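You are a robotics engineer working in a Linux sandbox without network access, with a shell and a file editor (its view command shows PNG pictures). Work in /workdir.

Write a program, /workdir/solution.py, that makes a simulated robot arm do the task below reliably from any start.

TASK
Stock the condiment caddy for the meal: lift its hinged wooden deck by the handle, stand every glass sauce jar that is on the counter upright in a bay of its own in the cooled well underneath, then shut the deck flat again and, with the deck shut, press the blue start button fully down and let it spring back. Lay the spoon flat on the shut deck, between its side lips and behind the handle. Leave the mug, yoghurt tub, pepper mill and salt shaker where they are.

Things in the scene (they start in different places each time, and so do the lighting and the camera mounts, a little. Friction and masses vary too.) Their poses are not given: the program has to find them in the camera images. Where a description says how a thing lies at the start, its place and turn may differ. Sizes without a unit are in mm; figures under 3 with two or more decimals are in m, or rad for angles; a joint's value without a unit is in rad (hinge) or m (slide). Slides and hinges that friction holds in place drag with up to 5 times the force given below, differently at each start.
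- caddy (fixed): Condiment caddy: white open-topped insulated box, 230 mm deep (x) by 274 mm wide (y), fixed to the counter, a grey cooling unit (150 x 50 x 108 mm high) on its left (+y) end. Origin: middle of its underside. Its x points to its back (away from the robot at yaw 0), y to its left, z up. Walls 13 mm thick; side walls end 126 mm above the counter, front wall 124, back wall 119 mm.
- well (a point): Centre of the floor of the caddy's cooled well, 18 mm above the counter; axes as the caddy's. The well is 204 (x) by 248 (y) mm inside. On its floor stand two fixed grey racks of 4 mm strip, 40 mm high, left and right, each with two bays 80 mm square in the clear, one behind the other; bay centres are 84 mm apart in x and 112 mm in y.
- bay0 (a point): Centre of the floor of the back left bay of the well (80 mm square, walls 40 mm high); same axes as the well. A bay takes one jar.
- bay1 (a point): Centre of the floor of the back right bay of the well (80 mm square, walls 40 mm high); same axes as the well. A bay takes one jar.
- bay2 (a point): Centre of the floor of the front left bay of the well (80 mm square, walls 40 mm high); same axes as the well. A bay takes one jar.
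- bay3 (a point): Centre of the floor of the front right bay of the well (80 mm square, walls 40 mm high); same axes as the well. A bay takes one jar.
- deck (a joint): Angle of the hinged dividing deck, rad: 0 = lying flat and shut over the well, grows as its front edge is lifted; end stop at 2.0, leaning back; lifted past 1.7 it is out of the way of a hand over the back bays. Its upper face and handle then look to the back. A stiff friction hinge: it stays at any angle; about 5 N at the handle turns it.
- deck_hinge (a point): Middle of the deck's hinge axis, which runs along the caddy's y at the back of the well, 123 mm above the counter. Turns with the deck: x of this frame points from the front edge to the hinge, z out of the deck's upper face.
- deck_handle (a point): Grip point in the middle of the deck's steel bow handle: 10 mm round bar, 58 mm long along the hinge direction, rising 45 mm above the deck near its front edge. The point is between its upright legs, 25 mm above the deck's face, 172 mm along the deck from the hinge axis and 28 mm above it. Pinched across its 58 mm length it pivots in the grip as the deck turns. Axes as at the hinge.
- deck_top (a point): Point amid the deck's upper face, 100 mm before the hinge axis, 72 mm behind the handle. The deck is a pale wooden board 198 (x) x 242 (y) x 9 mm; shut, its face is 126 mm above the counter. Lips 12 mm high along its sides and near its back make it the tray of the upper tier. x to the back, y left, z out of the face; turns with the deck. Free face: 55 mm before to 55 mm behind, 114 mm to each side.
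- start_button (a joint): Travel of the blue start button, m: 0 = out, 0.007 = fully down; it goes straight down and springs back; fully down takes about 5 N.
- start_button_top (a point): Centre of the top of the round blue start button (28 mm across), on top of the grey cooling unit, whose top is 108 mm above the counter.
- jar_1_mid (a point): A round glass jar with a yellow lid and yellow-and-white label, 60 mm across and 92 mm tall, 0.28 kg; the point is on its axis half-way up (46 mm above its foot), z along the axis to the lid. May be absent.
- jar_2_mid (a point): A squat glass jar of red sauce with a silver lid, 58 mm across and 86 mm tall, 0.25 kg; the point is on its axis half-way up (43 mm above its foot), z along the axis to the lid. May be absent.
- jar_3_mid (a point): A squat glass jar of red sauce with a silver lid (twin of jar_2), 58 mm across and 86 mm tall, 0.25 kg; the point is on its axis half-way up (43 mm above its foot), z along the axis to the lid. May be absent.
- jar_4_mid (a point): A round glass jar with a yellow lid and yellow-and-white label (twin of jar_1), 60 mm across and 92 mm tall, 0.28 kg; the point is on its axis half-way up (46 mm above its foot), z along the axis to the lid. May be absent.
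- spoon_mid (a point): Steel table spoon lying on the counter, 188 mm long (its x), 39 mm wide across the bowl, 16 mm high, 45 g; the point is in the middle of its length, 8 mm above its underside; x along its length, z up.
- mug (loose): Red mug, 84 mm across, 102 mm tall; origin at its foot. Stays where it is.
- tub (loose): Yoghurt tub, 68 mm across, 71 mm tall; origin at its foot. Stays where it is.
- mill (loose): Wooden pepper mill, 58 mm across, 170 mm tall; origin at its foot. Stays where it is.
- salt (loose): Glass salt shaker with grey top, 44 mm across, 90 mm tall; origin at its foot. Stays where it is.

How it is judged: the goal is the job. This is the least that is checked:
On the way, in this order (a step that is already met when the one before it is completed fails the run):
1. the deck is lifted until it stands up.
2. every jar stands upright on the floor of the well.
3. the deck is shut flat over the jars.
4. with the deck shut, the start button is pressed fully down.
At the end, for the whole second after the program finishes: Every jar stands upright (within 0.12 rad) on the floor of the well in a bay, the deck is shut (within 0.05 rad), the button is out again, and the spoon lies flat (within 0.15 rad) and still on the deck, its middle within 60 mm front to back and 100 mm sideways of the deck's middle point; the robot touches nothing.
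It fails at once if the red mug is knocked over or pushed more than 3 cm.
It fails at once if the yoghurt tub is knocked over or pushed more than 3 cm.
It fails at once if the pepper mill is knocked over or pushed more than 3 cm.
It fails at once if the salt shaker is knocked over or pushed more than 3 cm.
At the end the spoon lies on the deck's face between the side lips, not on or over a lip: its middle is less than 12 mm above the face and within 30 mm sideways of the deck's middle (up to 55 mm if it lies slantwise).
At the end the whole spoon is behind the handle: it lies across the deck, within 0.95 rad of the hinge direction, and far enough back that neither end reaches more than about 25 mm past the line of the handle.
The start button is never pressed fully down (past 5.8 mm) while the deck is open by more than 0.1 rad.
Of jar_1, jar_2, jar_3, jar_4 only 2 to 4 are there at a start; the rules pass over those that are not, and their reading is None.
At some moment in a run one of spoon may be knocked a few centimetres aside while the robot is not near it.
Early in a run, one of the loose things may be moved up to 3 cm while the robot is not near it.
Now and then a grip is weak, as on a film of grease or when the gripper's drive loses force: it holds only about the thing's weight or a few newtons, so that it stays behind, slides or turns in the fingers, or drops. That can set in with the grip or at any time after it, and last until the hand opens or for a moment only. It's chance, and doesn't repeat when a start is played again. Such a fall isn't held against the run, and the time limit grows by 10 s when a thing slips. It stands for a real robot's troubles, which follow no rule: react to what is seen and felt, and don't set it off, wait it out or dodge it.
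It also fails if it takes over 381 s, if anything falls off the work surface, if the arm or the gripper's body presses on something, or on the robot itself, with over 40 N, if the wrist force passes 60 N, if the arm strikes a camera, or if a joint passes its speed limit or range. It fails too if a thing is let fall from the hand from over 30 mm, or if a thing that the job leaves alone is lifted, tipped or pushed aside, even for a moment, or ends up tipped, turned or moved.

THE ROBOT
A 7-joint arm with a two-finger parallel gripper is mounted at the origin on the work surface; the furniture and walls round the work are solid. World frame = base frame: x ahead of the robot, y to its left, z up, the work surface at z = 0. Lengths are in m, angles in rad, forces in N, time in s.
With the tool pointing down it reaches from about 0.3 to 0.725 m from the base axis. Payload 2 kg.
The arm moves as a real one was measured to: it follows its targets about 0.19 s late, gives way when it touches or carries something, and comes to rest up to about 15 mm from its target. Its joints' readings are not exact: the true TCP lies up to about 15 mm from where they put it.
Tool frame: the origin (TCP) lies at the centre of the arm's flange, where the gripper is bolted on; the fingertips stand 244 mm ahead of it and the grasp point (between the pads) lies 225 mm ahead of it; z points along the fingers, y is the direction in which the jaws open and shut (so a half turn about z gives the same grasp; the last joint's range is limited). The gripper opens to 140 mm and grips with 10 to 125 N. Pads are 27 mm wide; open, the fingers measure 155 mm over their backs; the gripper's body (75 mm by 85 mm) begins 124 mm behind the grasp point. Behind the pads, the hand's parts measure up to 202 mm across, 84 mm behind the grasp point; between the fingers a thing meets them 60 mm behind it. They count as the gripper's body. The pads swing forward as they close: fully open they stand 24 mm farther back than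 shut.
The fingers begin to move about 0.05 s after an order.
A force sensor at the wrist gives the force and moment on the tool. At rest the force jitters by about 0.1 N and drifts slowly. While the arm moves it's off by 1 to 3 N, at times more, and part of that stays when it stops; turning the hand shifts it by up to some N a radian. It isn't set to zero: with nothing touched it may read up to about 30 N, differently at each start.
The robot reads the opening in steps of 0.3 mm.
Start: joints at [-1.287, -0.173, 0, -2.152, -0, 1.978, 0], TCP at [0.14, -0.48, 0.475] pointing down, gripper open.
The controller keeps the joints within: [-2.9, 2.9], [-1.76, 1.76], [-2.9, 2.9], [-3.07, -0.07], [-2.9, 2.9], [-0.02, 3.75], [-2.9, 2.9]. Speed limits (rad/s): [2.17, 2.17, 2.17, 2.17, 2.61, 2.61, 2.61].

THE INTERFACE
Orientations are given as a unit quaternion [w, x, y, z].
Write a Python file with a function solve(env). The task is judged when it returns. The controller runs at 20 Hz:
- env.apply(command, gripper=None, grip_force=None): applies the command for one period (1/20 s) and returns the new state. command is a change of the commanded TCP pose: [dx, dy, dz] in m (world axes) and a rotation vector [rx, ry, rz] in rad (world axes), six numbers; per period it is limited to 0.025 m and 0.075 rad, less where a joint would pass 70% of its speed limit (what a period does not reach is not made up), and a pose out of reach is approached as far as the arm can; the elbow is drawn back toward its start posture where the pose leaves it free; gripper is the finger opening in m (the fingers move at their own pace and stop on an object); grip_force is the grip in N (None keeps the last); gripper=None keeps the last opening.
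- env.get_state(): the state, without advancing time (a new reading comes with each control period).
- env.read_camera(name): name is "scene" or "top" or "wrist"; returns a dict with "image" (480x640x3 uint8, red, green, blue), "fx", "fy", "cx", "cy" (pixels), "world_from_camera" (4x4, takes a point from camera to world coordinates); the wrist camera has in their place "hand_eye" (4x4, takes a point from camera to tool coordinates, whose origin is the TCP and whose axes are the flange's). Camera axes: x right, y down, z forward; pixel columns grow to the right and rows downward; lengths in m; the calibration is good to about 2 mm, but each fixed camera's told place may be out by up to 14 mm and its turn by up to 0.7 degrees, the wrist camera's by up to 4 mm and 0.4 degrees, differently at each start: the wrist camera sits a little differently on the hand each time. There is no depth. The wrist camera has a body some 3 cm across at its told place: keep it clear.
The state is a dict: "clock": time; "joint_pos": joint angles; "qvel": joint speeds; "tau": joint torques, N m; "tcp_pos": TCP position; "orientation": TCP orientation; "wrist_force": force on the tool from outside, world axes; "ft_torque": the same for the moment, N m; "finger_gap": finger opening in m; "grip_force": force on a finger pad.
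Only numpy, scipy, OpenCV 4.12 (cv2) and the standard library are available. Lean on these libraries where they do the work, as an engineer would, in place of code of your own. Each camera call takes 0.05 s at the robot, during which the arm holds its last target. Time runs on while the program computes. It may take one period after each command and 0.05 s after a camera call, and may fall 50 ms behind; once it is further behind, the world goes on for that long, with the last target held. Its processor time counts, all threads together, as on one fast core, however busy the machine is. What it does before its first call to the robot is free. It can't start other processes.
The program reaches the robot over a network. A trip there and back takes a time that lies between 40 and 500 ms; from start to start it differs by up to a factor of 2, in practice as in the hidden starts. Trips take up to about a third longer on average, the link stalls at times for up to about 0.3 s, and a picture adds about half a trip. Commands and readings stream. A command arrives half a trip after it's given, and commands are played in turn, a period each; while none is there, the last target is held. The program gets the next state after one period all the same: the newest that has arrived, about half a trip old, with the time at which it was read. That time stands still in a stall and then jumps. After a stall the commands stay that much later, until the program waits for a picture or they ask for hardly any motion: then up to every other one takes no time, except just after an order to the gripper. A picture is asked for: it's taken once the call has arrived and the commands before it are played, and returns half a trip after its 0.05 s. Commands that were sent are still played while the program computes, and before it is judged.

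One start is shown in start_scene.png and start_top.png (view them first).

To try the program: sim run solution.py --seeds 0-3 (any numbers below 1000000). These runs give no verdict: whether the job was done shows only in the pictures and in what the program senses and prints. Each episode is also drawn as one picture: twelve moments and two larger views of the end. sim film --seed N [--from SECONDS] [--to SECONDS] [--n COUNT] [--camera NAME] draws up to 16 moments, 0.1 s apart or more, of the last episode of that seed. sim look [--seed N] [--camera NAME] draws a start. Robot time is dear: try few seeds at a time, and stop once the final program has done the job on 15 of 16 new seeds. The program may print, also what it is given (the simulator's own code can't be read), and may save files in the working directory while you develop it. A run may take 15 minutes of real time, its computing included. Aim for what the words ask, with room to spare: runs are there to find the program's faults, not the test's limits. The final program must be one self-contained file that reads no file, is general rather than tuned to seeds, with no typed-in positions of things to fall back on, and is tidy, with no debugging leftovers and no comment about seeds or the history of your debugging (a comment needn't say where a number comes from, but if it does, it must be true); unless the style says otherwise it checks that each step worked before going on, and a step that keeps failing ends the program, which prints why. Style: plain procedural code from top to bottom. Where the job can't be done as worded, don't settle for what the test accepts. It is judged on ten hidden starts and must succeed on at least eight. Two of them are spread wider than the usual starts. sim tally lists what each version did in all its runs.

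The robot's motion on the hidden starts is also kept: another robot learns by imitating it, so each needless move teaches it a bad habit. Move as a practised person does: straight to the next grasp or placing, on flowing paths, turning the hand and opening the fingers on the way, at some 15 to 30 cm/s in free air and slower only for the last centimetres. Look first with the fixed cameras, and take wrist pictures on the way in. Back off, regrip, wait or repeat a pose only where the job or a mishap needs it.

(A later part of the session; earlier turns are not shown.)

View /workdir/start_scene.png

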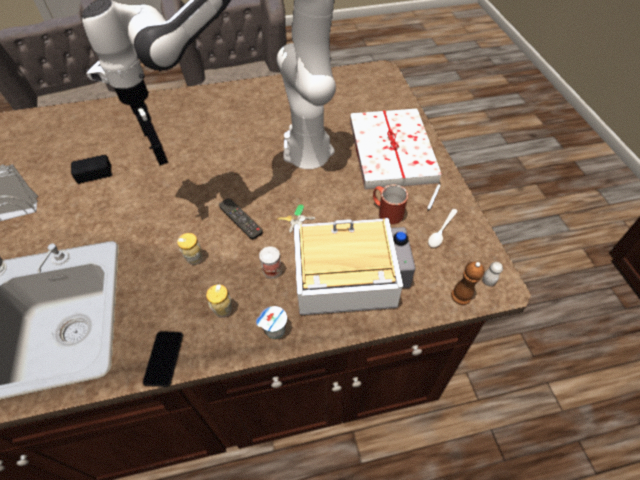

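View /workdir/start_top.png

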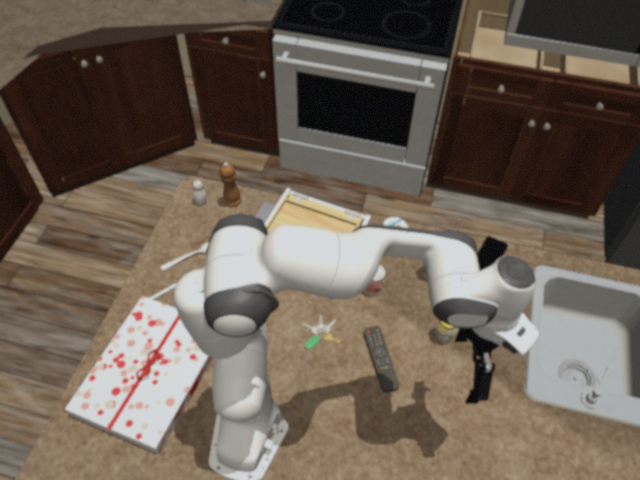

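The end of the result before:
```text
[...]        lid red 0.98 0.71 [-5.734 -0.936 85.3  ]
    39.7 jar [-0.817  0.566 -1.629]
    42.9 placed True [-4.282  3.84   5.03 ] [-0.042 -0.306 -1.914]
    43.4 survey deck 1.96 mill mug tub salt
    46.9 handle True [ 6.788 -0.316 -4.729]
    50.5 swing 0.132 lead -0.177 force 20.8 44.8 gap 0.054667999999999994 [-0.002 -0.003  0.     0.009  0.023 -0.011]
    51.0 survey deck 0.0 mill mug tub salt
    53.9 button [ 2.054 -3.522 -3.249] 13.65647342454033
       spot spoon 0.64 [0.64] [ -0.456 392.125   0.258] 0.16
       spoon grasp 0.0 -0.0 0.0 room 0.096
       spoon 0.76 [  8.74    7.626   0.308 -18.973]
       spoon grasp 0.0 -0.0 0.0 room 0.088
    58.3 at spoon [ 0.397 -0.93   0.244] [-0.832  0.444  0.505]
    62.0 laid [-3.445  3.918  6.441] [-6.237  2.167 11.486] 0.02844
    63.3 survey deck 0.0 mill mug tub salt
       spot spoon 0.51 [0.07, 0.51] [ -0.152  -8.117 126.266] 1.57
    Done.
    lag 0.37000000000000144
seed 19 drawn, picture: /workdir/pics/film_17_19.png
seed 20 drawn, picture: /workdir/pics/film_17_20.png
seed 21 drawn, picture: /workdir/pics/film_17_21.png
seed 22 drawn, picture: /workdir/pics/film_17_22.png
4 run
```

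```bash
cd /workdir; python3 lg.py d/r20963.32.pkl 60.6 63.3 2; echo; python3 lg.py d/r20962.98.pkl 5.2 7.8 2; echo; python3 lg.py d/r20963.06.pkl 6 9 2; python3 lg.py d/r20963.06.pkl 49 51 2; sim film --seed 21 --from 61 --to 63 --n 6 --camera wrist; python3 lg.py d/r20963.32.pkl
```

View /workdir/m.png

```text
  60.60 ref [373.1 355.9  77.4] at [375.3 353.8 164.3] tilt [16.5 -3.9] trim [-2.9  5.7  0. ] F [1.3 0.5 2.2] 48.0 0.0 
  60.70 ref [373.1 355.9  61.3] at [375.3 355.  144.9] tilt [12.   0.3] trim [-3.1  5.7  0. ] F [ 0.7  0.1 -0.1] 48.0 0.0 
  60.81 ref [373.1 355.9  47.6] at [374.1 355.8 123.5] tilt [5.4 3.4] trim [-3.1  5.7  0. ] F [ 1.5  0.9 -0.4] 48.0 0.0 
  60.91 ref [373.1 355.9  36.2] at [372.5 356.2 106.1] tilt [-1.4  4.6] trim [-2.8  5.5  0. ] F [ 0.  -1.3  0.2] 48.0 0.0 
  61.00 ref [373.1 355.9  26.3] at [371.5 357.   91.7] tilt [-5.4  7.3] trim [-2.3  5.3  0. ] F [ 0.6 -0.5  1.1] 48.0 0.0 
  61.11 ref [373.1 355.9  17.8] at [370.3 357.8  74.8] tilt [-9.7 10.4] trim [-1.9  5.   0. ] F [0.3 0.  0.1] 48.0 0.0 
  61.21 ref [373.1 355.9  10.9] at [369.1 358.4  59.9] tilt [-14.   12.7] trim [-1.3  4.6  0. ] F [ 1.7 -0.   1.5] 48.0 0.0 
  61.30 ref [373.1 355.9   6.1] at [368.4 358.8  47.6] tilt [-17.1  14.1] trim [-0.6  4.1  0. ] F [ 1.1 -0.1  0.1] 48.0 0.0 
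  61.40 ref [373.1 355.9   3.4] at [368.3 358.9  36. ] tilt [-17.9  14. ] trim [0.2 3.6 0. ] F [ 0.4  0.8 -0.9] 48.0 0.0 
  61.49 ref [373.1 355.9   2.3] at [368.6 358.8  27.1] tilt [-17.4  12.8] trim [0.9 3.3 0. ] F [-1.  -0.1 -0.8] 48.0 0.0 
  61.61 ref [373.1 355.9   2.1] at [369.1 358.5  17.8] tilt [-16.2  10.4] trim [1.3 3.  0. ] F [0.3 0.5 0.6] 48.0 0.0 
  61.70 ref [373.1 355.9   2.1] at [369.7 358.1  12. ] tilt [-14.8   8. ] trim [1.7 2.7 0. ] F [-0.4  0.8 -0.3] 48.0 0.0 
  61.82 ref [373.1 355.9   2.1] at [370.3 357.9   8.3] tilt [-12.5   5.7] trim [1.9 2.6 0. ] F [-2.6 -2.3  8.9] 48.0 3.7 
  61.86 ref [373.1 355.9   2.1] at [370.3 357.9   8.4] tilt [-11.4   4.8] trim [1.9 2.6 0. ] F [-2.5 -1.5  7.2] 48.0 3.4 0.0
  61.90 ref [373.1 355.9   2.1] at [370.3 357.9   8.4] tilt [-10.5   3.8] trim [1.9 2.6 0. ] F [-2.5 -1.6  7.8] 48.0 3.4 
  62.01 ref [373.1 355.9   2.1] at [370.2 358.    8.3] tilt [-8.6  1.7] trim [1.9 2.6 0. ] F [-2.7 -1.4  9.1] 48.0 4.2 
  62.09 ref [373.1 355.9   4.3] at [370.2 358.    8.3] tilt [-7.6  0.6] trim [1.9 2.6 0. ] F [-2.6 -1.4  9. ] 48.0 4.2 
  62.20 ref [373.1 355.9  11.7] at [367.6 356.1   9.1] tilt [-11.9  -6.5] trim [1.9 2.6 0. ] F [-2.8 -2.   3. ] 36.0 1.4 
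  62.32 ref [373.1 355.9  26.3] at [368.4 357.9  14.7] tilt [-5.1 -4.1] trim [2.8 2.5 0. ] F [-12.5  -8.7  45.4] 9.8 36.8 
  62.38 ref [373.1 355.9  35.2] at [370.8 360.4  21. ] tilt [4.6 2.5] trim [3.3 1.9 0. ] F [-0.6  0.9  3.9] 0.0 0.0 
  62.51 ref [373.1 355.9  36.4] at [372.2 358.8  17.2] tilt [3.8 1.4] trim [3.3 0.8 0. ] F [-4.4  2.8 20.8] 0.0 12.0 0.048
  62.61 ref [373.1 355.9  36.4] at [373.  359.5  17.9] tilt [5.3 2.5] trim [3.3 0.8 0. ] F [-1.   0.9  3.4] 0.0 1.4 
  62.69 ref [373.1 355.9  38.6] at [372.6 358.9  18.1] tilt [4.  0.5] trim [3.3 0.8 0. ] F [ 0.1  0.2 -0.9] 0.0 0.0 
  62.80 ref [373.1 355.9  46.1] at [372.9 356.4  21.2] tilt [ 0.7 -5.1] trim [3.3 0.8 0. ] F [ 0.2 -0.1 -0.3] 0.9 0.0 
  62.91 ref [373.1 355.9  60.6] at [375.3 355.4  26.6] tilt [ 3.3 -5.5] trim [3.3 0.8 0. ] F [ 0.3 -0.2  0.8] 26.5 0.0 
  63.01 ref [373.1 355.9  80.5] at [376.7 355.   30.1] tilt [ 6.2 -4.5] trim [3.3 0.8 0. ] F [ 0.1 -0.6  0.4] 47.4 0.0 
  63.11 ref [373.1 355.9 102.4] at [376.9 354.7  31.9] tilt [ 7.1 -5. ] trim [3.3 0.8 0. ] F [-0.3  0.2  0.1] 48.0 0.0 
  63.22 ref [373.1 355.9 124.4] at [376.3 354.   34.9] tilt [ 5.6 -8. ] trim [3.3 0.8 0. ] F [-0.5  0.2 -1.8] 48.0 0.0 

  5.23 ref [475.  -17.6 176.2] at [474.4 -16.4 182.7] tilt [-8.9  5.2] trim [ 1.3 -1.7  0. ] F [-2.  -1.7  1. ] 87.8 0.0 
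  5.28 ref [475.  -17.6 176.2] at [474.2 -16.3 180.8] tilt [-9.   4.7] trim [ 1.4 -1.8  0. ] F [-2.2 -2.2 -0.2] 87.8 0.0 0.0
  5.33 ref [475.  -17.6 176.2] at [474.2 -16.2 179.7] tilt [-8.8  4.2] trim [ 1.4 -1.8  0. ] F [-1.7 -2.3 -0. ] 87.8 0.0 
  5.43 ref [475.  -17.6 176.2] at [474.2 -16.3 178.3] tilt [-7.3  2.9] trim [ 1.4 -1.8  0. ] F [-2.1 -1.6  0.2] 87.8 0.0 
  5.53 ref [476.  -17.6 181.9] at [474.6 -16.5 178.3] tilt [-5.6  2.1] trim [ 1.4 -1.8  0. ] F [-2.  -1.7  0.3] 78.1 0.0 
  5.63 ref [480.2 -17.6 190.1] at [474.5 -13.5 178.1] tilt [-5.3  5.8] trim [ 1.4 -1.8  0. ] F [-6.7 -4.1  1.8] 53.4 67.8 
  5.73 ref [487.7 -17.5 202.6] at [474.2 -13.8 177.9] tilt [-5.5  4.3] trim [ 1.4 -1.8  0. ] F [-1.3 -0.4 -1.9] 53.4 65.5 
  5.83 ref [497.6 -17.5 216. ] at [474.2 -13.8 177.9] tilt [-5.4  5.5] trim [ 1.4 -1.8  0. ] F [-0.8 -0.8 -4.5] 53.4 65.3 
  5.93 ref [508.7 -17.4 228.5] at [474.7 -13.8 178.5] tilt [-4.2  5.6] trim [ 1.4 -1.8  0. ] F [-4.6 -1.  -3.8] 53.4 65.3 
  6.03 ref [521.  -17.4 239.8] at [475.8 -13.8 181.4] tilt [-3.7  4.8] trim [ 1.4 -1.8  0. ] F [-5.9 -1.9 -5.2] 53.4 65.5 
  6.13 ref [534.3 -17.3 249.9] at [480.1 -14.  191.6] tilt [-2.9  3.2] trim [ 1.4 -1.8  0. ] F [-4.9 -0.9 -4.7] 53.4 65.4 
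  6.23 ref [548.6 -17.3 258.6] at [487.2 -14.1 204.9] tilt [-1.8  0.2] trim [ 1.4 -1.8  0. ] F [-4.3 -0.6 -3.8] 53.4 65.4 
  6.33 ref [563.5 -17.2 266. ] at [496.5 -14.2 218.6] tilt [-0.7 -2.9] trim [ 1.4 -1.8  0. ] F [-6.3 -1.7 -3. ] 53.4 65.5 
  6.43 ref [579.1 -17.1 272.1] at [507.1 -14.3 231.1] tilt [-0.9 -4.6] trim [ 1.4 -1.8  0. ] F [-6.8 -2.1 -3. ] 53.4 65.2 
  6.53 ref [595.2 -17.1 276.5] at [519.  -14.3 242.4] tilt [-0.9 -4.9] trim [ 1.4 -1.8  0. ] F [-5.4 -1.1 -4.8] 53.4 65.3 
  6.62 ref [611.7 -17.  279.5] at [531.  -14.3 252.1] tilt [-0.6 -4.8] trim [ 1.4 -1.8  0. ] F [-7.   0.  -1.1] 53.4 64.9 
  6.72 ref [628.3 -16.9 280.7] at [545.1 -14.4 261.5] tilt [ 0.3 -4.1] trim [ 1.4 -1.8  0. ] F [-7.8 -0.5 -2. ] 53.4 65.0 
  6.83 ref [645.  -16.8 280.5] at [562.  -14.3 270.2] tilt [ 3.1 -2.6] trim [ 1.4 -1.8  0. ] F [-8.  -1.3  1.5] 53.1 64.8 
  6.93 ref [661.6 -16.8 278.7] at [578.8 -14.3 276.4] tilt [ 6.9 -1.3] trim [ 1.4 -1.8  0. ] F [-8.1 -1.6  3.1] 52.8 64.4 
  7.03 ref [675.8 -16.7 275.7] at [595.3 -14.3 281.3] tilt [ 8.7 -0.5] trim [ 1.4 -1.8  0. ] F [-8.6 -1.4  5.9] 52.8 65.1 
  7.12 ref [685.8 -16.7 272.9] at [610.8 -14.3 284.5] tilt [10.5  0.6] trim [ 1.4 -1.8  0. ] F [-6.1 -1.4  3.8] 52.5 64.0 
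  7.22 ref [693.1 -16.6 270.4] at [626.9 -14.  286.3] tilt [13.  1.] trim [ 1.4 -1.8  0. ] F [-4.6 -0.9  6. ] 51.2 62.0 
  7.32 ref [696.2 -16.6 269.3] at [649.7 -14.  285.3] tilt [27.4  1. ] trim [ 1.4 -1.8  0. ] F [-1.2 -0.5 -1. ] 15.5 0.0 0.088

  6.06 ref [544.6 -30.3 267.4] at [470.7 -29.4 170.8] tilt [-8.1  9. ] trim [ 1.6 -1.6  0. ] F [-2.3  0.5 -9.6] 53.7 65.7 
  6.06 ref [556.8 -29.7 278.8] at [470.7 -29.4 170.8] tilt [-8.1  9. ] trim [ 1.6 -1.6  0. ] F [-2.3  0.5 -9.6] 53.7 65.7 
  6.28 ref [568.2 -29.2 290.9] at [484.4 -29.1 198.7] tilt [-14.5   1.9] trim [ 1.6 -1.6  0. ] F [-3.  -0.3 -8.2] 53.7 65.8 
  6.37 ref [592.1 -28.  288.4] at [491.5 -28.9 210. ] tilt [-15.8  -0.6] trim [ 1.6 -1.6  0. ] F [-3.4  0.1 -9.1] 53.7 65.9 
  6.48 ref [609.6 -27.2 291.7] at [503.1 -28.6 225. ] tilt [-16.   -2.7] trim [ 1.6 -1.6  0. ] F [-4.7  1.4 -9.2] 53.7 65.7 
  6.57 ref [627.2 -26.3 293.3] at [512.  -28.3 235. ] tilt [-15.9  -3.8] trim [ 1.6 -1.6  0. ] F [-3.5 -0.1 -9.2] 53.7 65.8 
  6.68 ref [645.  -25.4 293.4] at [525.8 -27.8 247.9] tilt [-14.7  -4.5] trim [ 1.6 -1.6  0. ] F [-2.8 -0.6 -8.7] 53.7 65.9 
  6.78 ref [662.6 -24.6 291.7] at [538.9 -27.3 257.9] tilt [-12.8  -4.4] trim [ 1.6 -1.6  0. ] F [-4.4 -1.7 -9. ] 53.4 66.0 
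  6.88 ref [680.1 -23.7 288.4] at [552.3 -26.8 266.1] tilt [-14.5  -5.1] trim [ 1.6 -1.6  0. ] F [-6.5 -1.3 -6.5] 53.4 65.6 
  6.97 ref [697.2 -22.9 283.7] at [565.4 -26.4 272.7] tilt [-16.1  -5.5] trim [ 1.6 -1.6  0. ] F [-5.4 -0.3 -3.9] 53.4 65.6 
  7.08 ref [713.9 -22.1 277.7] at [581.  -25.7 278.9] tilt [-14.8  -5.7] trim [ 1.6 -1.6  0. ] F [-7.4 -0.8 -5.2] 53.4 65.3 
  7.17 ref [729.9 -21.3 269.9] at [597.7 -25.1 283.7] tilt [-12.   -5.3] trim [ 1.6 -1.6  0. ] F [-6.9  0.  -1.4] 53.4 65.1 
  7.28 ref [741.5 -20.8 260. ] at [616.9 -24.3 287.1] tilt [-7.  -4.6] trim [ 1.6 -1.6  0. ] F [-6.6 -0.2  2.9] 53.4 65.3 
  7.38 ref [749.4 -20.4 253.6] at [636.  -23.5 288.8] tilt [ 0.1 -3.2] trim [ 1.6 -1.6  0. ] F [-5.3  0.7  1.3] 53.4 65.2 
  7.48 ref [753.9 -20.2 247.9] at [655.2 -22.6 288.2] tilt [ 6.9 -1.6] trim [ 1.6 -1.6  0. ] F [-6.3 -1.   3.5] 53.4 64.6 
  7.58 ref [756.6 -20.1 244.2] at [674.9 -21.8 285.7] tilt [19.8  0.1] trim [ 1.6 -1.6  0. ] F [-4.7  0.9  6.1] 53.1 64.1 
  7.68 ref [758.1 -20.  241.7] at [692.7 -21.  281.6] tilt [39.9  1.4] trim [ 1.6 -1.6  0. ] F [-4.  -0.5  7.2] 53.1 64.2 
  7.78 ref [757.4 -20.  239.3] at [711.  -20.2 275.6] tilt [70.9  1.8] trim [ 1.6 -1.6  0. ] F [-3.1  0.9  7.9] 53.1 64.0 
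  7.88 ref [735.  -21.1 250.7] at [726.  -19.5 269. ] tilt [97.5  1. ] trim [ 1.6 -1.6  0. ] F [-1.7 -1.1  8.8] 53.1 64.4 
  7.98 ref [716.6 -22.  259.9] at [736.8 -18.9 263.3] tilt [116.6   0.3] trim [ 1.6 -1.6  0. ] F [-0.7  0.2  8. ] 53.1 64.0 
  8.03 ref [716.6 -22.  259.9] at [740.9 -18.7 261. ] tilt [124.5   0. ] trim [ 1.6 -1.6  0. ] F [-2.1 -0.4  7.3] 53.1 64.0 0.088
P 8.72 ref [716.8 -22.  260.4] at [730.2 -20.9 255.8] tilt [76.5 -5.7] trim [ 1.6 -1.6  0. ] F [ 3.3  0.1 -0.1] 87.8 1.3 
  8.83 ref [717.8 -21.9 263.4] at [730.2 -20.9 255.8] tilt [76.4 -5.9] trim [-2.6 -2.   0. ] F [ 3.3 -0.1 -0.7] 87.8 1.3 
  8.93 ref [720.3 -21.8 271.1] at [730.2 -21.  255.9] tilt [76.4 -6.1] trim [-5.5 -2.2  0. ] F [ 3.2  0.  -0.9] 87.8 1.2 
  49.08 ref [466.3 -33.6 179.8] at [556.  -26.8 260.5] tilt [52.6 -8.2] trim [-2.4 -2.6  0. ] F [ 9.8  3.7 17. ] 54.7 86.7 
  49.16 ref [459.8 -33.9 167.4] at [545.4 -27.1 253.7] tilt [50.4 -6.6] trim [-2.4 -2.6  0. ] F [ 5.7  4.8 20.4] 54.7 84.9 
  49.26 ref [456.6 -34.  156. ] at [528.9 -27.7 241.4] tilt [33.8 -5.2] trim [-2.4 -2.6  0. ] F [ 3.   4.7 17.5] 54.7 86.7 
  49.38 ref [458.2 -33.9 147.1] at [508.3 -28.3 221.7] tilt [ 3.7 -3.4] trim [-2.4 -2.6  0. ] F [-0.3  3.8 15.2] 54.7 85.1 
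  49.48 ref [459.3 -33.9 141.6] at [492.5 -28.7 202.3] tilt [-24.9  -1.5] trim [-2.4 -2.6  0. ] F [-1.2  2.6 12.9] 54.7 82.4 
  49.58 ref [460.2 -33.9 136.5] at [480.6 -29.  184.1] tilt [-46.   -0.1] trim [-2.4 -2.6  0. ] F [-0.2  2.8  9.5] 54.7 79.6 
  49.67 ref [460.5 -33.8 131.8] at [473.  -29.2 169.8] tilt [-59.5   0.8] trim [-2.4 -2.6  0. ] F [-1.6  3.4  9.9] 54.7 77.7 
  49.77 ref [460.4 -33.8 127.3] at [468.8 -29.4 160.5] tilt [-66.5   1.3] trim [-2.4 -2.6  0. ] F [-1.7  2.8  9.9] 54.7 77.5 
  49.88 ref [460.2 -33.9 122.8] at [466.1 -29.4 153.2] tilt [-68.    1.4] trim [-2.4 -2.6  0. ] F [-3.5  3.8 11.5] 54.7 77.6 
  49.98 ref [460.1 -33.9 118.5] at [464.4 -29.4 147.7] tilt [-66.2   1.4] trim [-2.4 -2.6  0. ] F [-4.3  3.2 10.6] 54.7 77.8 
  50.08 ref [459.9 -33.9 114.1] at [462.8 -29.5 141.9] tilt [-63.3   1.2] trim [-2.4 -2.6  0. ] F [-3.9  3.2 10.2] 54.7 78.0 
  50.17 ref [459.6 -33.9 109.7] at [461.4 -29.4 135.7] tilt [-58.9   1. ] trim [-2.4 -2.6  0. ] F [-5.4  4.5 10.7] 54.7 78.1 
  50.27 ref [459.  -33.9 105.4] at [460.3 -29.4 129.7] tilt [-53.    0.7] trim [-2.4 -2.6  0. ] F [-5.4  4.   9.6] 54.7 78.1 
  50.38 ref [458.8 -33.9 103.1] at [460.1 -29.4 127.3] tilt [-44.9   0.3] trim [-2.4 -2.6  0. ] F [-7.1  4.4 16.7] 54.7 78.7 
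  50.48 ref [458.2 -33.9  98.8] at [460.3 -29.3 127.3] tilt [-33.9   0.3] trim [-2.4 -2.6  0. ] F [-6.   3.9 17.7] 54.7 78.7 
  50.58 ref [458.5 -33.  102.8] at [460.6 -29.2 127.3] tilt [-22.5   0.7] trim [-2.4 -2.6  0. ] F [-5.4  3.9 19.7] 54.7 78.9 
  50.67 ref [460.  -30.  122.7] at [460.7 -29.1 127.3] tilt [-13.7   1.1] trim [-2.4 -2.6  0. ] F [-5.9  4.  21.8] 54.7 79.1 
  50.77 ref [460.4 -29.3 127.3] at [460.8 -29.1 127.3] tilt [-6.   1.3] trim [-2.4 -2.6  0. ] F [-4.5  4.  21. ] 54.7 79.1 0.088
picture: /workdir/pics/part_0_21.png
```

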